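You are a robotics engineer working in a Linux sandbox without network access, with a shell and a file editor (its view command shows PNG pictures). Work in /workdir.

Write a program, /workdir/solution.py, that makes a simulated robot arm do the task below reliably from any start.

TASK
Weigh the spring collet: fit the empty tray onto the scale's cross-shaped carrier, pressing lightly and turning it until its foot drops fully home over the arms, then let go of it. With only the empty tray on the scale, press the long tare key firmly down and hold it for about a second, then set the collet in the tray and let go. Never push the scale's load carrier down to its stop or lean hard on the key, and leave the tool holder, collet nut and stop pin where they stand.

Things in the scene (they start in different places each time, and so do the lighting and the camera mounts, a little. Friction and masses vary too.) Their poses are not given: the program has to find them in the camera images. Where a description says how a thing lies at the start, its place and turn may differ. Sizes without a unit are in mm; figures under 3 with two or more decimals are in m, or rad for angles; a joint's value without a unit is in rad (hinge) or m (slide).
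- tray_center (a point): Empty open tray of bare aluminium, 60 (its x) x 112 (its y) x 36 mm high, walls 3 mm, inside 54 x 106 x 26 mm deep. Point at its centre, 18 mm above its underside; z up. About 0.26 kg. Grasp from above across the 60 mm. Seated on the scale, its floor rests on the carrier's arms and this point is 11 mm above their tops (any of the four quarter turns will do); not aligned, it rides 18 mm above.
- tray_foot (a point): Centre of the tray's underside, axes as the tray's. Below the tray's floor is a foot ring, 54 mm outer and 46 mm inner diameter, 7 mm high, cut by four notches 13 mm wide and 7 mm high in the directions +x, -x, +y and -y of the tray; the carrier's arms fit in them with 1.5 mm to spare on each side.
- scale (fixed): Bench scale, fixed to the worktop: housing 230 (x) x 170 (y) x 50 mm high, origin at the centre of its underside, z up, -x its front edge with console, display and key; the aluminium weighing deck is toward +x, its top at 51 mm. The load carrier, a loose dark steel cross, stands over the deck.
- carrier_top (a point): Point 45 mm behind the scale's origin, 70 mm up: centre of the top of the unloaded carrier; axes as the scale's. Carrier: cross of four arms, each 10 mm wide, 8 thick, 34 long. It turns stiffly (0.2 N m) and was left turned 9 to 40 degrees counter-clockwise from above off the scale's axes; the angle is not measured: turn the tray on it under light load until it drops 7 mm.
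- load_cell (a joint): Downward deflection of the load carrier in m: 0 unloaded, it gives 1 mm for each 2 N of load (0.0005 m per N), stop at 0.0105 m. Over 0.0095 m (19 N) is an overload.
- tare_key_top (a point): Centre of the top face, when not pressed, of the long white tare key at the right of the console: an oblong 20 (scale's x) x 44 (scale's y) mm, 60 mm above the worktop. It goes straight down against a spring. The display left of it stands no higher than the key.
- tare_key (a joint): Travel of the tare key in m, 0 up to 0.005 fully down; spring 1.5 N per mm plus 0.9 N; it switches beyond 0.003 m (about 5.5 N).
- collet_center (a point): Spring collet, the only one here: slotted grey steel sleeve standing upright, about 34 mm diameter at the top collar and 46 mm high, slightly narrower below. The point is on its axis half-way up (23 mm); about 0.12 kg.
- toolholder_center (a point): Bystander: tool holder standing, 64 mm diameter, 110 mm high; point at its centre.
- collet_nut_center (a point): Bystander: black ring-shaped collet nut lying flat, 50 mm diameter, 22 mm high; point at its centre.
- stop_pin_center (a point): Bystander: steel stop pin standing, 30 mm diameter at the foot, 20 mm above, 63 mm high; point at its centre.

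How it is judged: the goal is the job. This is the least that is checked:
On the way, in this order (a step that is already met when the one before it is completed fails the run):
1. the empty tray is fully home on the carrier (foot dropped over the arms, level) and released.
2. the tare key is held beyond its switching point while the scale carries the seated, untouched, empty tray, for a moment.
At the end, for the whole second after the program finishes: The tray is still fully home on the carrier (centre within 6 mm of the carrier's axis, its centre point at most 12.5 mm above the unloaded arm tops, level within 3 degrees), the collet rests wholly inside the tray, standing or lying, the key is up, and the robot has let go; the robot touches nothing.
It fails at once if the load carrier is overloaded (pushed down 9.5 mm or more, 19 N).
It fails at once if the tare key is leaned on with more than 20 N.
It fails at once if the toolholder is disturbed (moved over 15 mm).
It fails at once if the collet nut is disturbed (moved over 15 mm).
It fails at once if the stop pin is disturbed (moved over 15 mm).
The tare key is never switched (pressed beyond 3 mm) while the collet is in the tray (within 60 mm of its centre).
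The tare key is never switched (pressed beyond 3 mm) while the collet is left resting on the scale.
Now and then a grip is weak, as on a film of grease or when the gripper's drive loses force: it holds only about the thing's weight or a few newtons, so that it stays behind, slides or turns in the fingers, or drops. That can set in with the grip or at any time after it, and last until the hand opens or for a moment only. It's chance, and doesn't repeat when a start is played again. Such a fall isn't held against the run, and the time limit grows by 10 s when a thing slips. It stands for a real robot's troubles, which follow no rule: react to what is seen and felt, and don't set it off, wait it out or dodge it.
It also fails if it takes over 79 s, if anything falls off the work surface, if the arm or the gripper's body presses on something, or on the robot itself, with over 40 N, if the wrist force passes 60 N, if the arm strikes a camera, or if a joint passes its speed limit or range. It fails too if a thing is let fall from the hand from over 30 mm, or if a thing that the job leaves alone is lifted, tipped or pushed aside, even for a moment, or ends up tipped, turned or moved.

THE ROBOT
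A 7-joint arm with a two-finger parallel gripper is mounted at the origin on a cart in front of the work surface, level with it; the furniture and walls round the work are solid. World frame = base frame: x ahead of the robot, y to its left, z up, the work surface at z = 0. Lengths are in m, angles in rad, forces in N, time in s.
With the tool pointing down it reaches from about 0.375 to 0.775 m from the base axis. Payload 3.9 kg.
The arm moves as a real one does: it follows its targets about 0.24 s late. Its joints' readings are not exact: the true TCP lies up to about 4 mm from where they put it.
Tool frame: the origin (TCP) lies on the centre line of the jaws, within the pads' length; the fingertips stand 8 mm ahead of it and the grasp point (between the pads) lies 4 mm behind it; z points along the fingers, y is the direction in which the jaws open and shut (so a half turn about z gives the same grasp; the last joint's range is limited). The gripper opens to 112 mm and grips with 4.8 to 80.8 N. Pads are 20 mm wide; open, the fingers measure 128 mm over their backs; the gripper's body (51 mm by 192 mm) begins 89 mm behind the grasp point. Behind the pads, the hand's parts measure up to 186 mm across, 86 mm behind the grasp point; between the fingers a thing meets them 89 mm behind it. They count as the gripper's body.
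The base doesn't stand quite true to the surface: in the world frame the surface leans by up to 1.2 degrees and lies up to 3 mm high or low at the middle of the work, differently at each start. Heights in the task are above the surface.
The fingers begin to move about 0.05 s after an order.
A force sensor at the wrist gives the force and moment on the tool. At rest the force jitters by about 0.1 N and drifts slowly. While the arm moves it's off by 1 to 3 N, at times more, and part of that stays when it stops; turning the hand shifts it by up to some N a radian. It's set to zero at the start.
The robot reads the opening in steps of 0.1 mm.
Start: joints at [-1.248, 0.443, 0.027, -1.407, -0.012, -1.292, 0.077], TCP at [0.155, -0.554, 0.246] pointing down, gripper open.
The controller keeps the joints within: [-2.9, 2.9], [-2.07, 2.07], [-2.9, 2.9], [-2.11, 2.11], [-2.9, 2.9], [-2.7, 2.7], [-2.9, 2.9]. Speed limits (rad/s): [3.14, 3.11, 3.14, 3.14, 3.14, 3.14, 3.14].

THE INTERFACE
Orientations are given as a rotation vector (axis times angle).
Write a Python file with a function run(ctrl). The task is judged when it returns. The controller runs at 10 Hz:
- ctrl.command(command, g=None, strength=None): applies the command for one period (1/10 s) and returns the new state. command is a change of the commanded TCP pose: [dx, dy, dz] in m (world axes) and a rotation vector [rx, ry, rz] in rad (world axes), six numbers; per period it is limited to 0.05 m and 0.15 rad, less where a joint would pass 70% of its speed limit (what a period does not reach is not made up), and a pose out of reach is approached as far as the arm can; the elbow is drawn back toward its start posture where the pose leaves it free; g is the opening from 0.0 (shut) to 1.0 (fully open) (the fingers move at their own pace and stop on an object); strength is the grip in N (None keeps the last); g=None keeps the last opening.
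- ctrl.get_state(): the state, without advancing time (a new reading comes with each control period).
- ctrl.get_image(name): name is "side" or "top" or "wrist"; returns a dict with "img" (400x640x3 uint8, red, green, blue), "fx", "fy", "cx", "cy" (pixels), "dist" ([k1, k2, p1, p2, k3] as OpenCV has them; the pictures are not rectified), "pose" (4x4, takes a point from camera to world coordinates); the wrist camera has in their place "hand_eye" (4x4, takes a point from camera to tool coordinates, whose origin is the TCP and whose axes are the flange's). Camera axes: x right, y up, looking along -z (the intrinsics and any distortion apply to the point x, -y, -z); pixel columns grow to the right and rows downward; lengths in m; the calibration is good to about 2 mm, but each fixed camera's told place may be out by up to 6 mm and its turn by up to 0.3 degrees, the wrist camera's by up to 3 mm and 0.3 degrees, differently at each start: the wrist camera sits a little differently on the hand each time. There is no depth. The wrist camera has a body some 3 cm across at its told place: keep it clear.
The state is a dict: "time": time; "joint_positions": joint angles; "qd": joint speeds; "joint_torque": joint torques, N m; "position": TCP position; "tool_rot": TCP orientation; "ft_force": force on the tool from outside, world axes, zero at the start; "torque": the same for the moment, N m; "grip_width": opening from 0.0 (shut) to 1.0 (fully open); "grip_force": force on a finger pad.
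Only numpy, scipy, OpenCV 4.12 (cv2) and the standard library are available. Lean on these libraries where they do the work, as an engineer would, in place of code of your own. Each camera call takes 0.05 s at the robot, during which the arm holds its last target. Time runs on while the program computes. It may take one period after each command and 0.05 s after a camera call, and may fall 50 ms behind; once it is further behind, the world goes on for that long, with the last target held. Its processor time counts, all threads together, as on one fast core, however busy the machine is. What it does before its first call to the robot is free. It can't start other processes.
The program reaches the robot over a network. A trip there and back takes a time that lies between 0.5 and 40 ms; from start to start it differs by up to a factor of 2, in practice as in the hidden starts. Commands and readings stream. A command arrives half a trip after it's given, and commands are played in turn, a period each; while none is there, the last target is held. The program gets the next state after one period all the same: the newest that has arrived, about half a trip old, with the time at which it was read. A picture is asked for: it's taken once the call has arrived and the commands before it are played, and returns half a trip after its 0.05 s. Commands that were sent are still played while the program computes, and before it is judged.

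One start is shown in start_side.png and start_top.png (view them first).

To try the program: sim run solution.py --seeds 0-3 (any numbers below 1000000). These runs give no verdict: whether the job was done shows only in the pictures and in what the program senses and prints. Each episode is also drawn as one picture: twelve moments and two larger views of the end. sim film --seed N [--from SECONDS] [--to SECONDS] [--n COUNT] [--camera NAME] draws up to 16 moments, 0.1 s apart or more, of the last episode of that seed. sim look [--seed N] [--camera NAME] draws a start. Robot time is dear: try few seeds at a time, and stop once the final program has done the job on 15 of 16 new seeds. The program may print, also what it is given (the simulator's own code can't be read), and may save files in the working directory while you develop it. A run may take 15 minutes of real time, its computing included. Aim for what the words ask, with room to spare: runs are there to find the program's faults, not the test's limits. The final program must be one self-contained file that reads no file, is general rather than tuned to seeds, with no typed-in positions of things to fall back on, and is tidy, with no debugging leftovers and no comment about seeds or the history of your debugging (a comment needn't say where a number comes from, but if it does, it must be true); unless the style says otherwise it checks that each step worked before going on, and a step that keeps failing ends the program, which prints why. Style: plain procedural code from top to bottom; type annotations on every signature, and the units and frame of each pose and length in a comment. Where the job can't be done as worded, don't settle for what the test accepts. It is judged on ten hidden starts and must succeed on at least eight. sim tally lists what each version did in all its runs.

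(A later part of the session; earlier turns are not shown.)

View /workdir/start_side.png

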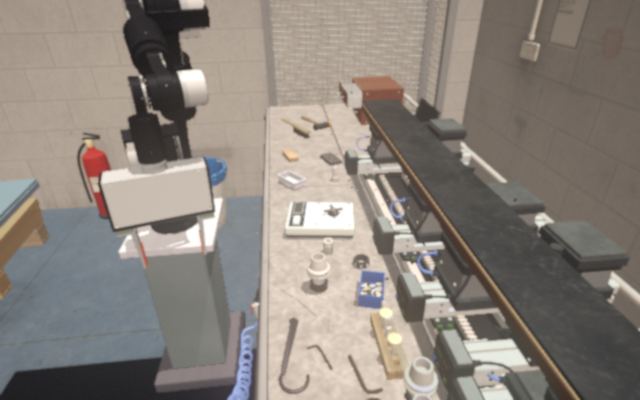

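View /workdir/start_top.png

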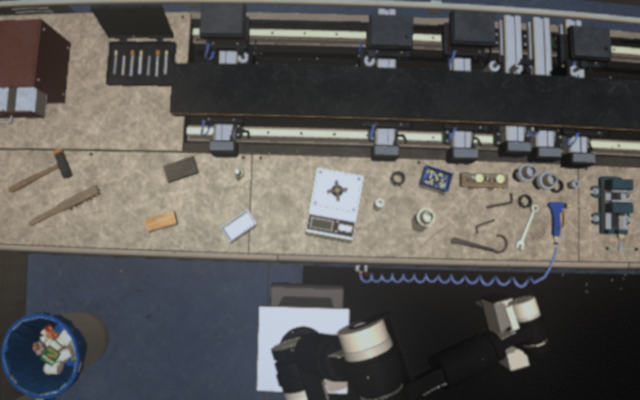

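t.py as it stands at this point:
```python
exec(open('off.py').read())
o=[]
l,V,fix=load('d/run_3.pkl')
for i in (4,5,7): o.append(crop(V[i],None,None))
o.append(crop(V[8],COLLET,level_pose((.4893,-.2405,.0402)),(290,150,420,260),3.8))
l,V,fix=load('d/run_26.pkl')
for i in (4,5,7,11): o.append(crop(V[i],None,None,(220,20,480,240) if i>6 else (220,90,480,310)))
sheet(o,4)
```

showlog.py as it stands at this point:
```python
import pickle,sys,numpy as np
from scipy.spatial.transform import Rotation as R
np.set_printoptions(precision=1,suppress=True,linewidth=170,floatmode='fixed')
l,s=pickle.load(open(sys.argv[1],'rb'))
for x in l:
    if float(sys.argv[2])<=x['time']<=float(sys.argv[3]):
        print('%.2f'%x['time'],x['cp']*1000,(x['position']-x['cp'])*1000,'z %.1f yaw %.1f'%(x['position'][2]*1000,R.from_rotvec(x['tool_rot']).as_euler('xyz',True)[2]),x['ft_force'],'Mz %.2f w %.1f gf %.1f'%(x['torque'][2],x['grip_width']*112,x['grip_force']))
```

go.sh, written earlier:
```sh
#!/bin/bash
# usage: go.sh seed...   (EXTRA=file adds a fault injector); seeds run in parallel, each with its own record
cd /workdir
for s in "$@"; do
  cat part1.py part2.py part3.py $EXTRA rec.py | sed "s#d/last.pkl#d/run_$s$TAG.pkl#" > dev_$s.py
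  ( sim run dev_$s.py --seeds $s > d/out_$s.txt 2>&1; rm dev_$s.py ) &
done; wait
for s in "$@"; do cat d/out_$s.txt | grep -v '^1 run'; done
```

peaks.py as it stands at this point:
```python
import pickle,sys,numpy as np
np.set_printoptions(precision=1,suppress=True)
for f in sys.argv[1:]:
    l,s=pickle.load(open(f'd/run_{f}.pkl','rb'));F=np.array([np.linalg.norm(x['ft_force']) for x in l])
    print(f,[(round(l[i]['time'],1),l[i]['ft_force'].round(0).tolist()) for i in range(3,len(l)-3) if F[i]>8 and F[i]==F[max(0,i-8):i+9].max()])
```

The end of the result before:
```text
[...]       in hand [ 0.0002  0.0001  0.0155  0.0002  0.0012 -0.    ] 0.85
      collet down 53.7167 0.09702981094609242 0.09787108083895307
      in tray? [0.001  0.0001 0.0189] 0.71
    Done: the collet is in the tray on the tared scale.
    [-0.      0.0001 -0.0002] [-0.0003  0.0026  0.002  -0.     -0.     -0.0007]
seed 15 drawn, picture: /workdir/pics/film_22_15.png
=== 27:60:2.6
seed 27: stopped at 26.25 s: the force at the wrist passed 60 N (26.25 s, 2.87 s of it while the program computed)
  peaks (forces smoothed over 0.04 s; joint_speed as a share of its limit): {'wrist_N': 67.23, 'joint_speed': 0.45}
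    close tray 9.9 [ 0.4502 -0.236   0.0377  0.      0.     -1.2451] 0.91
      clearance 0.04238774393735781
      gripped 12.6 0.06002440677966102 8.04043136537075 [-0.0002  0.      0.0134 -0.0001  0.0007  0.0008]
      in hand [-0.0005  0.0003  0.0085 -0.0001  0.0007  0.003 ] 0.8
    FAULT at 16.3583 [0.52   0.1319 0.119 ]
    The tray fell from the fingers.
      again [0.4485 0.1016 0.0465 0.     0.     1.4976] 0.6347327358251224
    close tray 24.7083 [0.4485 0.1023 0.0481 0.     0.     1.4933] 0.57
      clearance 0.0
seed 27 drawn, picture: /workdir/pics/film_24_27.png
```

```bash
cd /workdir; cat > t.py <<'E'
exec(open('off.py').read())
o=[]
for f,ts in (('3f',(37,42)),('44f',(37,43))):
    l,s=pickle.load(open(f'd/run_{f}.pkl','rb'))
    o+=[x['img'][:310,:,::-1] for x in s if ts[0]<x['state']['time']<ts[1]+3][:3]
sheet(o,3)
E
python3 t.py; sim film --seed 27 --from 16 --to 26.2 --n 8 --camera wrist;  sim film --seed 3 --from 36.6 --to 39 --n 12 --camera top
```

View /workdir/m.png

View /workdir/pics/film_24_27.png

View /workdir/pics/film_25_3.png

```text
picture: /workdir/pics/part_1_27.png
picture: /workdir/pics/part_2_3.png
```

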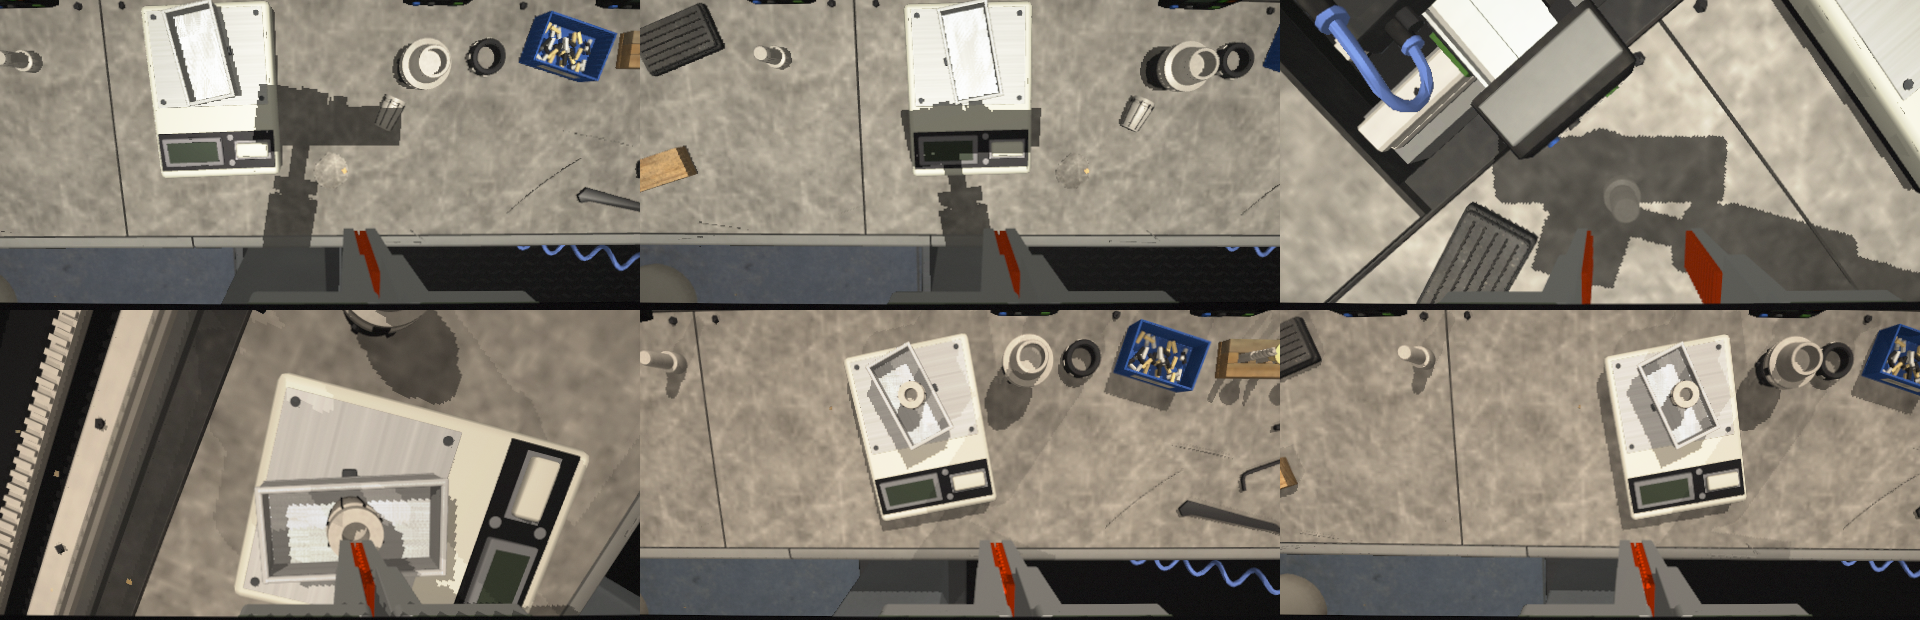

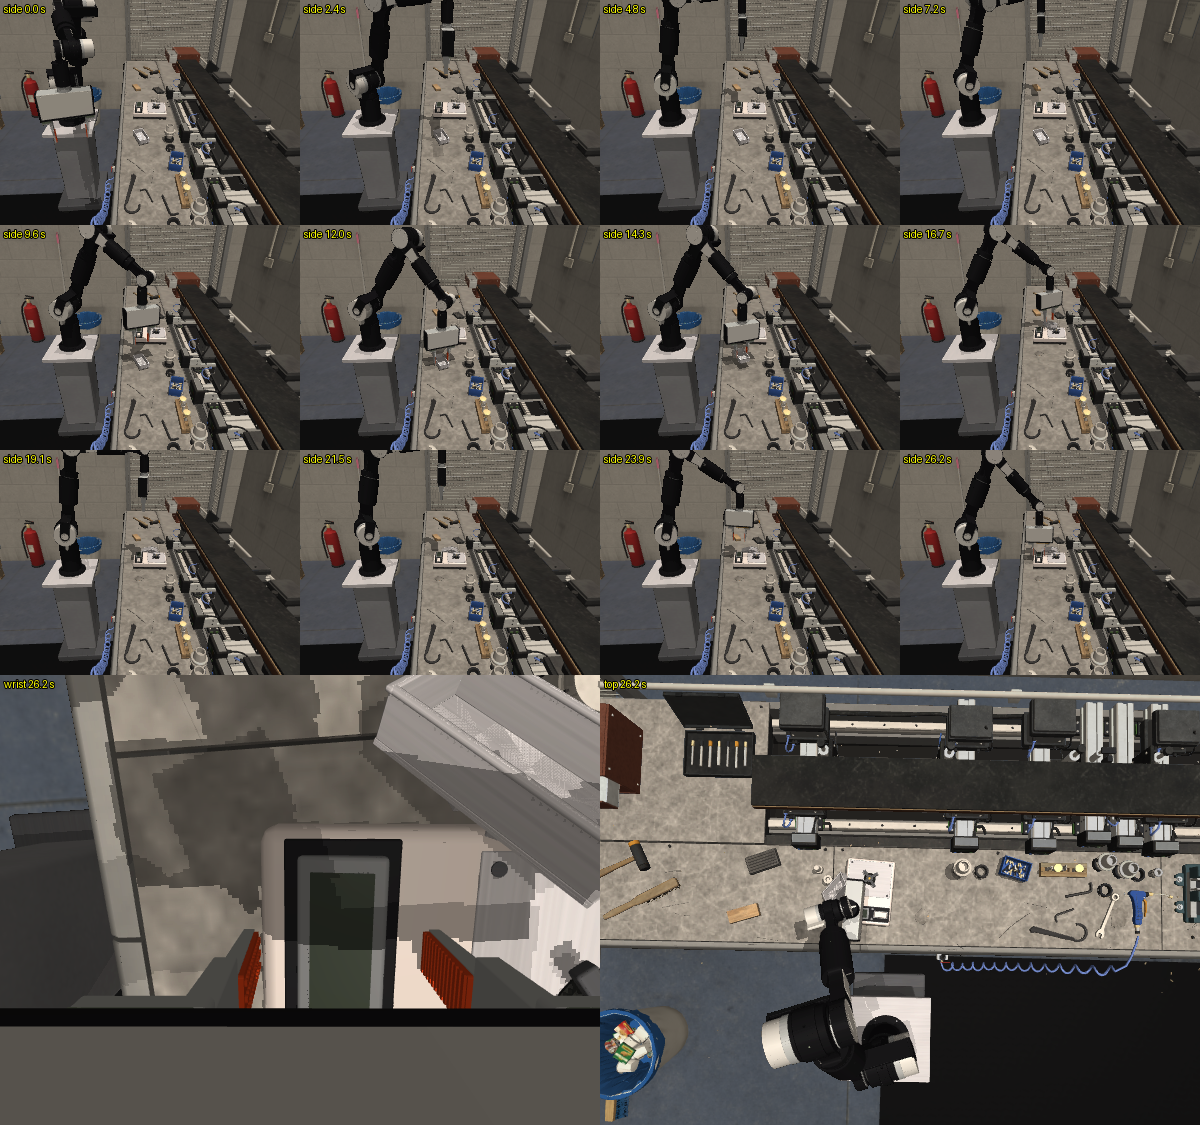

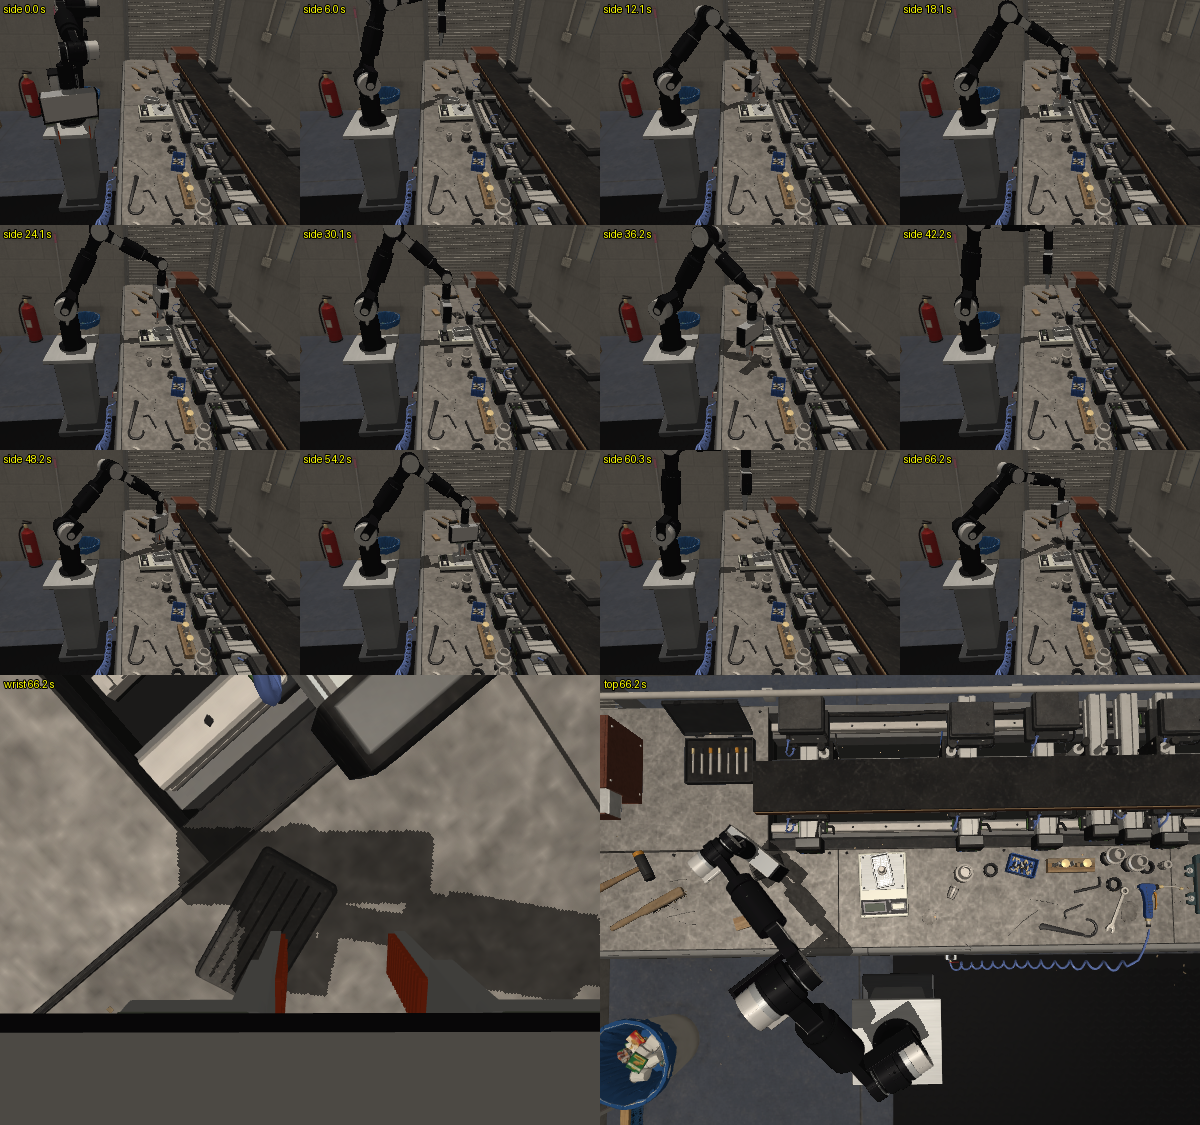

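```bash
cd /workdir; cat > drop_x.py <<'E'


def run(ctrl):
    state = ctrl.get_state()
    robot = Robot(ctrl, state, tool_frame(state), tool_frame(state), np.zeros(3), np.eye(4))
    calibrate_mount(robot);scene = read_scene(survey(robot, SURVEY_YS))
    take_collet(robot,scene,0);rise(robot,.15)
    goal=hand_frame((*(scene.collet[:2]+@F@*(scene.carrier[:2]-scene.collet[:2])),.15),0)
    for f in path_to(robot,hand_frame(scene.carrier[:3]+[0,0,.08],0),CARRY):
        step(robot,f)
        if np.linalg.norm(robot.state['position'][:2]-goal[:2,3])<.02: break
    step(robot,robot.goal,.04)
    for i in range(4): step(robot,robot.goal)
    y=robot.goal[1,3];survey(robot,(y-.08,y+.08))
E
for a in 20:0.25 11:0.4 6:0.8 23:0.3; do s=${a%:*}; sed "s/@F@/${a#*:}/" drop_x.py > d/dx_$s.py; EXTRA=d/dx_$s.py TAG=d ./go.sh $s | grep -E 'seed|Error|error' & done; wait
cat > t.py <<'E'
exec(open('off.py').read())
o=[]
for f in (20,11,6,23):
    l,s=pickle.load(open(f'd/run_{f}d.pkl','rb'))
    o+=[cv2.resize(x['img'][:270,100:540,::-1],None,fx=2,fy=2,interpolation=cv2.INTER_CUBIC) for x in s[-2:]]
sheet(o,2)
E
python3 t.py
```

View /workdir/m.png

```text
seed 20: ran (19.57 s, 1.78 s of it while the program computed)
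seed 20 drawn, picture: /workdir/pics/film_26_20.png
seed 23: ran (20.3 s, 1.77 s of it while the program computed)
seed 23 drawn, picture: /workdir/pics/film_29_23.png
seed 11: ran (22.04 s, 1.82 s of it while the program computed)
seed 11 drawn, picture: /workdir/pics/film_27_11.png
seed 6: ran (22.78 s, 1.69 s of it while the program computed)
seed 6 drawn, picture: /workdir/pics/film_28_6.png
```

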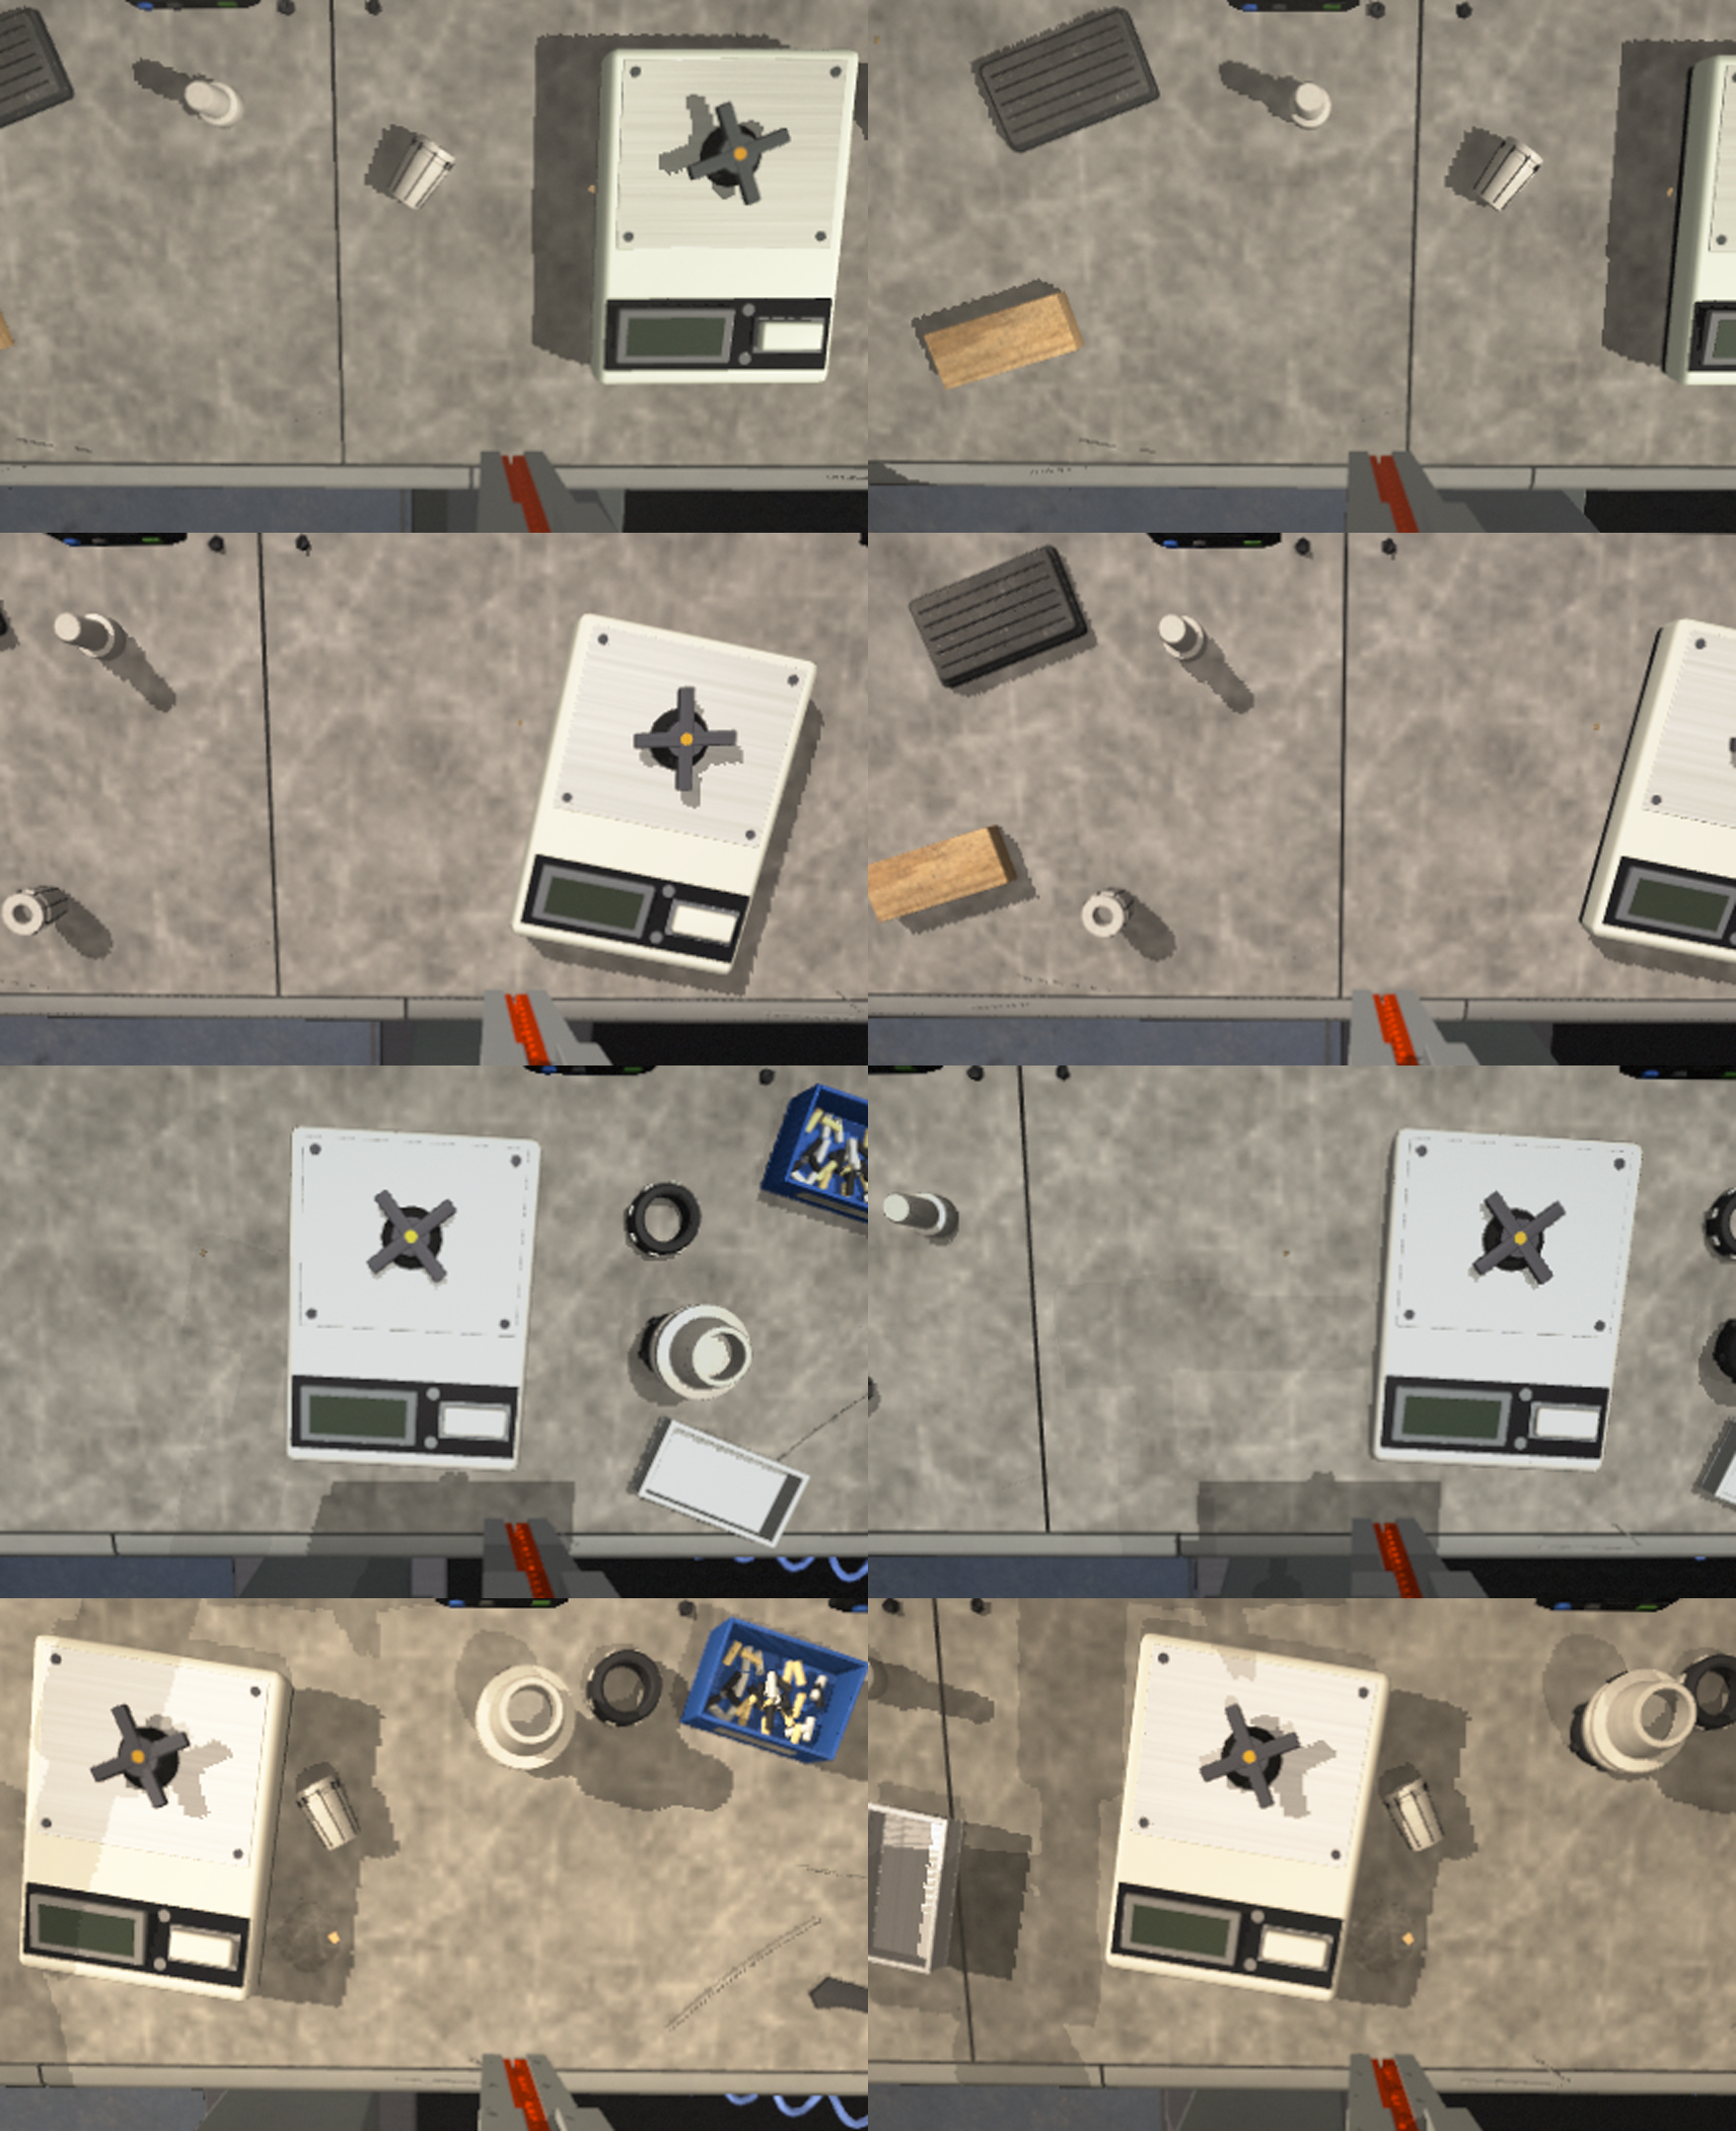

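```bash
cd /workdir; tail -n 7 d/out_11.txt d/out_6.txt;python3 showlog.py d/run_11d.pkl 10.5 15 | cut -c1-150; cat > t.py <<'E'
exec(open('off.py').read())
o=[]
for f in ('11d','6d'):
    l,V,fix=load(f'd/run_{f}.pkl');o+=[crop(V[i],None,None,(280,150,440,310),3) for i in (4,5)]
for f,i,b in (('20d',-2,(290,67,330,107)),('23d',-2,(246,88,286,128)),('3f',13,(475,93,515,133))):
    l,V,fix=load(f'd/run_{f}.pkl');o+=[crop(V[i],None,None,b,12)]
sheet(o,4)
E
python3 t.py
```

View /workdir/m.png

```text
==> d/out_11.txt <==
    stop pin [0.6148 0.3195 0.0614 0.     0.     0.    ] 0.77
    close collet 9.1833 [0.4144 0.3806 0.0397 0.     0.     0.    ] 0.92 [-0.0013  0.0009 -0.0032  0.      0.      0.    ] 0.15945449476756593
      gripped 11.8833 0.030752542372881355 8.262434387070243 [ 0.0009  0.      0.0147  0.001   0.0006 -0.0002]
      in hand [ 0.0013  0.0002 -0.0029  0.001   0.0006 -0.0002] 0.83
    The thing did not come up squarely with the hand.
seed 11 drawn, picture: /workdir/pics/film_27_11.png
1 run

==> d/out_6.txt <==
    stop pin [0.5806 0.2699 0.0667 0.     0.     0.    ] 0.69
    close collet 9.1 [0.4553 0.342  0.0506 0.     0.     0.    ] 0.85 [-0.0003 -0.0012 -0.0039  0.      0.      0.    ] 0.08928059892587623
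      gripped 11.7 0.031549830508474576 7.999975152561092 [ 0.0008  0.      0.0147  0.0011  0.0003 -0.0001]
      in hand [ 0.0012  0.0008 -0.0014  0.0011  0.0003 -0.0001] 0.82
    The thing did not come up squarely with the hand.
seed 6 drawn, picture: /workdir/pics/film_28_6.png
1 run
10.58 [414.4 380.6  49.2] [ 0.5  0.2 12.2] z 61.4 yaw -0.0 [ 0.4 -0.1  0.3] Mz 0.00 w 46.0 gf 0.0
10.68 [414.4 380.6  42.2] [ 0.6  0.2 15.0] z 57.2 yaw -0.0 [0.3 0.2 0.6] Mz -0.00 w 46.0 gf 0.0
10.78 [414.4 380.6  35.2] [ 0.4  0.1 16.5] z 51.7 yaw -0.0 [-0.1 -0.1 -0.0] Mz 0.00 w 46.0 gf 0.0
10.88 [414.4 380.6  29.4] [ 0.3 -0.1 15.8] z 45.1 yaw -0.0 [0.0 0.1 0.1] Mz 0.00 w 46.0 gf 0.0
10.98 [414.4 380.6  25.9] [ 0.1 -0.2 12.7] z 38.6 yaw -0.0 [ 0.6  0.1 -0.1] Mz -0.00 w 46.0 gf 0.0
11.08 [414.4 380.6  24.7] [-0.1 -0.4  8.2] z 32.9 yaw -0.0 [ 0.1 -0.1 -0.1] Mz 0.00 w 46.0 gf 0.0
11.18 [414.4 380.6  24.7] [-0.1 -0.5  4.4] z 29.1 yaw -0.0 [-0.0  0.2 -0.1] Mz -0.00 w 46.0 gf 0.0
11.28 [414.4 380.6  24.7] [-0.1 -0.4  2.3] z 27.0 yaw -0.0 [ 0.6 -0.1  0.1] Mz -0.00 w 46.0 gf 0.0
11.38 [414.4 380.6  24.7] [-0.1 -0.5  1.5] z 26.1 yaw -0.0 [0.3 0.1 0.2] Mz -0.00 w 46.0 gf 0.0
11.48 [414.4 380.6  24.7] [-0.2 -0.6  0.9] z 25.6 yaw 0.0 [0.3 0.1 0.1] Mz -0.00 w 46.0 gf 0.0
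11.58 [414.4 380.6  24.7] [-0.5 -0.9  0.6] z 25.3 yaw -0.0 [0.2 0.0 0.0] Mz -0.00 w 43.3 gf 0.0
11.68 [414.4 380.6  24.7] [-0.8 -1.2  0.3] z 25.0 yaw 0.0 [ 0.3 -0.1  0.4] Mz -0.01 w 32.5 gf 0.4
11.78 [414.4 380.6  24.7] [-0.8 -1.2  0.3] z 25.0 yaw 0.0 [0.9 0.9 3.4] Mz 0.00 w 30.8 gf 8.0
11.88 [414.4 380.6  24.7] [-0.9 -1.2  0.3] z 25.0 yaw 0.0 [0.8 0.5 1.0] Mz 0.01 w 30.8 gf 8.3
11.98 [414.4 380.6  25.6] [-1.0 -1.3 -0.9] z 24.6 yaw -0.0 [0.4 0.1 0.5] Mz 0.00 w 30.8 gf 8.0
12.08 [414.4 380.6  28.2] [-0.5 -1.0 -3.4] z 24.8 yaw -0.0 [ 0.3 -0.0 -0.4] Mz -0.00 w 30.8 gf 8.0
12.18 [414.4 380.6  32.7] [ 0.1 -0.2 -7.2] z 25.5 yaw -0.0 [ 0.5  0.4 -0.7] Mz 0.00 w 30.8 gf 8.0
12.28 [414.4 380.6  37.1] [ -0.5  -0.8 -11.0] z 26.1 yaw -0.0 [ 0.3  0.1 -0.6] Mz -0.00 w 30.8 gf 8.0
12.38 [414.4 380.6  39.8] [ -1.1  -1.5 -11.7] z 28.1 yaw -0.0 [ 0.1 -0.0 -1.0] Mz -0.00 w 30.8 gf 8.0
12.48 [414.4 380.6  40.7] [-0.7 -1.2 -8.0] z 32.7 yaw -0.0 [ 0.0 -0.1 -0.6] Mz 0.00 w 30.8 gf 8.0
12.58 [414.4 380.6  40.7] [-0.2 -0.7 -3.7] z 37.0 yaw -0.0 [ 0.5 -0.2 -0.4] Mz 0.00 w 30.6 gf 8.0
12.68 [414.4 380.6  40.7] [-0.0 -0.4 -1.3] z 39.4 yaw -0.0 [ 0.3 -0.3 -0.7] Mz -0.00 w 30.5 gf 8.0
12.78 [414.4 380.6  40.7] [ 0.0 -0.4 -0.2] z 40.5 yaw -0.0 [ 0.4 -0.0 -0.5] Mz 0.00 w 30.4 gf 8.0
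12.88 [414.4 380.6  40.7] [-0.0 -0.4  0.2] z 40.9 yaw -0.0 [ 0.4  0.1 -0.5] Mz 0.01 w 30.4 gf 8.0
12.98 [414.4 380.6  40.7] [-0.1 -0.4  0.4] z 41.1 yaw -0.0 [ 0.2  0.1 -1.1] Mz 0.00 w 30.1 gf 14.8
13.13 [414.4 380.6  40.7] [ 0.0 -0.3  0.7] z 41.4 yaw -0.0 [ 0.2  0.3 -1.1] Mz -0.00 w 30.1 gf 14.8
13.23 [414.4 380.6  40.7] [ 0.1 -0.3  0.8] z 41.5 yaw 0.0 [ 0.2  0.2 -1.2] Mz 0.00 w 30.1 gf 14.8
13.33 [414.4 380.6  40.7] [ 0.1 -0.3  1.0] z 41.7 yaw -0.0 [ 0.3  0.2 -1.1] Mz -0.01 w 30.1 gf 14.8
13.43 [414.4 380.6  40.7] [ 0.2 -0.2  1.1] z 41.8 yaw -0.0 [ 0.3  0.2 -1.2] Mz 0.00 w 30.1 gf 14.8
13.53 [414.4 380.6  40.7] [ 0.2 -0.2  1.3] z 42.0 yaw -0.0 [ 0.2  0.1 -1.1] Mz -0.00 w 30.1 gf 14.8
13.63 [414.4 380.6  40.7] [ 0.2 -0.2  1.4] z 42.1 yaw -0.0 [ 0.1  0.0 -1.1] Mz -0.01 w 30.1 gf 14.8
13.73 [414.4 380.6  40.7] [ 0.2 -0.1  1.5] z 42.2 yaw -0.0 [ 0.3  0.1 -1.2] Mz -0.01 w 30.1 gf 14.8
13.83 [414.4 380.6  40.7] [ 0.3 -0.1  1.7] z 42.4 yaw -0.0 [ 0.1  0.1 -1.2] Mz 0.00 w 30.1 gf 14.8
13.93 [414.4 380.6  40.7] [ 0.4 -0.0  1.8] z 42.5 yaw -0.0 [ 0.1  0.2 -1.1] Mz 0.00 w 30.1 gf 14.8
14.03 [414.4 380.6  40.2] [0.5 0.1 2.5] z 42.7 yaw -0.0 [ 0.2  0.4 -0.6] Mz -0.00 w 30.2 gf 8.0
14.13 [414.4 380.6  38.6] [0.4 0.1 4.2] z 42.7 yaw -0.0 [ 0.4  0.3 -0.5] Mz 0.01 w 30.1 gf 8.0
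14.23 [414.4 380.6  35.9] [0.4 0.0 6.8] z 42.7 yaw 0.0 [0.5 0.7 1.3] Mz 0.01 w 30.1 gf 8.0
14.33 [414.4 380.6  32.7] [-0.1 -0.5  8.5] z 41.2 yaw -0.0 [0.0 0.3 1.1] Mz 0.00 w 30.3 gf 8.0
14.43 [414.4 380.6  29.5] [ 0.3 -0.1  9.1] z 38.5 yaw -0.0 [-0.0 -0.3  1.1] Mz -0.01 w 30.5 gf 8.0
14.53 [414.4 380.6  26.8] [1.0 0.4 8.7] z 35.6 yaw -0.0 [ 0.3 -1.0  1.1] Mz -0.01 w 30.6 gf 8.0
14.63 [414.4 380.6  25.2] [1.6 1.0 7.4] z 32.7 yaw -0.0 [0.6 0.0 1.3] Mz -0.00 w 30.8 gf 8.0
14.73 [414.4 380.6  24.7] [1.2 0.7 5.0] z 29.7 yaw -0.0 [0.2 0.5 0.7] Mz 0.00 w 30.8 gf 8.0
14.83 [414.4 380.6  24.7] [0.6 0.5 2.9] z 27.6 yaw 0.0 [0.2 0.9 0.8] Mz 0.01 w 30.8 gf 8.0
14.93 [414.4 380.6  24.7] [0.3 0.2 1.7] z 26.4 yaw 0.0 [0.4 0.8 1.0] Mz 0.00 w 30.8 gf 8.0
```

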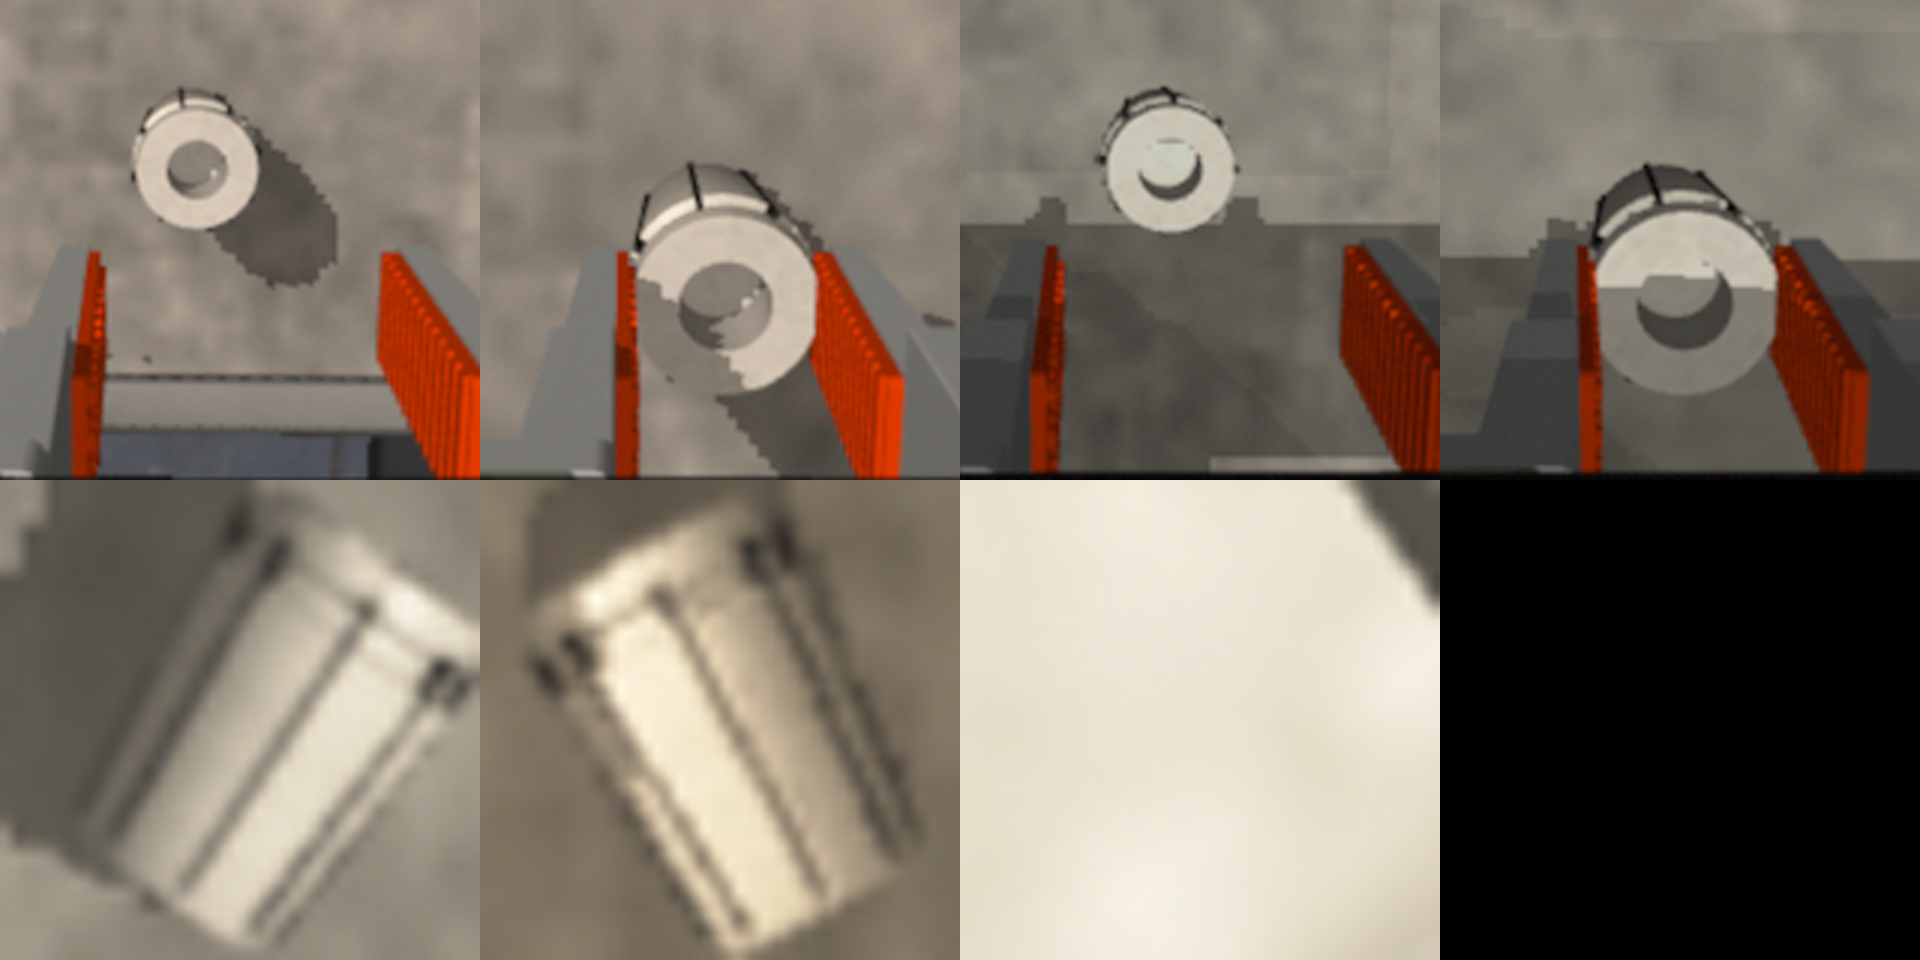

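```bash
cd /workdir; python3 showlog.py d/run_6d.pkl 11.6 13.2 | cut -c40-150; cat > gf.py <<'E'
import pickle,sys,glob,numpy as np,itertools
for f in sys.argv[1:]:
    l,s=pickle.load(open(f,'rb'))
    g=[(k,len(list(v))) for k,v in itertools.groupby(int(round(x['grip_force']/2)*2) if x['grip_width']>.1 else 0 for x in l)]
    print(f,[(k,n) for k,n in g if k>0])
E
python3 gf.py d/run_*.pkl
```

```text
.3] z 35.9 yaw 0.0 [-0.1  0.4  3.0] Mz -0.01 w 31.5 gf 8.0
.3] z 35.9 yaw 0.0 [-0.2  0.4  5.5] Mz -0.01 w 31.5 gf 8.0
.2] z 35.3 yaw 0.0 [-0.5  0.0  0.8] Mz -0.01 w 30.4 gf 8.0
.6] z 35.6 yaw 0.0 [-1.0 -0.3 -0.6] Mz -0.02 w 30.4 gf 8.0
.4] z 36.2 yaw -0.0 [-1.1 -0.3 -0.6] Mz -0.02 w 30.4 gf 8.0
-11.0] z 37.0 yaw -0.0 [-0.9 -0.1 -0.6] Mz -0.01 w 30.4 gf 8.0
-12.0] z 38.7 yaw -0.0 [-0.9 -0.2 -0.9] Mz -0.02 w 30.4 gf 8.0
.5] z 43.1 yaw -0.0 [-0.7 -0.4 -0.3] Mz -0.02 w 30.3 gf 8.0
.1] z 47.5 yaw -0.0 [-0.9 -0.2  0.2] Mz -0.02 w 30.2 gf 8.0
.5] z 50.1 yaw 0.0 [-0.6 -0.2 -0.1] Mz -0.01 w 30.1 gf 8.0
.3] z 51.3 yaw -0.0 [-0.6 -0.5 -0.2] Mz -0.00 w 30.0 gf 8.0
.1] z 51.7 yaw -0.0 [-0.8 -0.3 -0.4] Mz -0.01 w 30.0 gf 8.0
.3] z 51.9 yaw 0.0 [-0.8 -0.3 -0.9] Mz -0.02 w 29.6 gf 18.8
.6] z 52.2 yaw -0.0 [-0.6 -0.2 -1.1] Mz -0.01 w 29.5 gf 18.8
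.7] z 52.3 yaw -0.0 [-0.6 -0.2 -1.2] Mz -0.02 w 29.5 gf 18.8
.9] z 52.5 yaw 0.0 [-0.7 -0.2 -1.2] Mz -0.01 w 29.5 gf 18.8
d/run_11.pkl [(10, 8), (40, 216), (10, 8), (40, 61)]
d/run_11d.pkl [(8, 12), (14, 10), (8, 11)]
d/run_15f.pkl [(8, 12), (40, 13), (8, 12), (40, 95), (8, 12), (40, 58)]
d/run_20.pkl [(10, 8), (40, 216), (10, 8), (40, 55)]
d/run_20d.pkl [(8, 12), (40, 15)]
d/run_23d.pkl [(8, 12), (40, 16)]
d/run_26.pkl [(10, 8), (40, 237), (10, 8), (40, 199), (10, 8), (40, 9)]
d/run_27f.pkl [(8, 12), (40, 27), (4, 1)]
d/run_28.pkl [(44, 145), (46, 2), (44, 1), (46, 1), (44, 3), (46, 2), (44, 3), (46, 1), (44, 1), (46, 1), (44, 1), (46, 1), (44, 2), (46, 1), (44, 1), (46, 1), (44, 18), (46, 1), (44, 1), (46, 1), (44, 2), (46, 1), (44, 3), (46, 1), (44, 2), (46, 1), (44, 3), (46, 2), (44, 4), (14, 1), (20, 1), (18, 1), (16, 1), (4, 1), (2, 1)]
d/run_3.pkl [(10, 8), (40, 225)]
d/run_3f.pkl [(8, 12), (40, 92), (8, 12), (40, 13), (8, 12), (40, 72)]
d/run_44f.pkl [(8, 12), (40, 100), (2, 1), (8, 12), (40, 21), (2, 1), (4, 1), (4, 5), (4, 4)]
d/run_6.pkl [(46, 5), (44, 130), (46, 3), (44, 2), (46, 2), (44, 1), (46, 6), (44, 6), (46, 1), (8, 11), (46, 5), (44, 1), (46, 1), (44, 1), (46, 1), (44, 3), (46, 1), (44, 2), (46, 6), (44, 1), (46, 2), (44, 4), (46, 2), (44, 1), (46, 2), (44, 4), (46, 2), (44, 4), (46, 2), (44, 2), (46, 1), (44, 1), (46, 1), (44, 1), (46, 4), (44, 1), (46, 2), (44, 1), (46, 2), (44, 4), (46, 1), (44, 5), (46, 2)]
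d/run_6d.pkl [(8, 12), (18, 10), (8, 11)]
```

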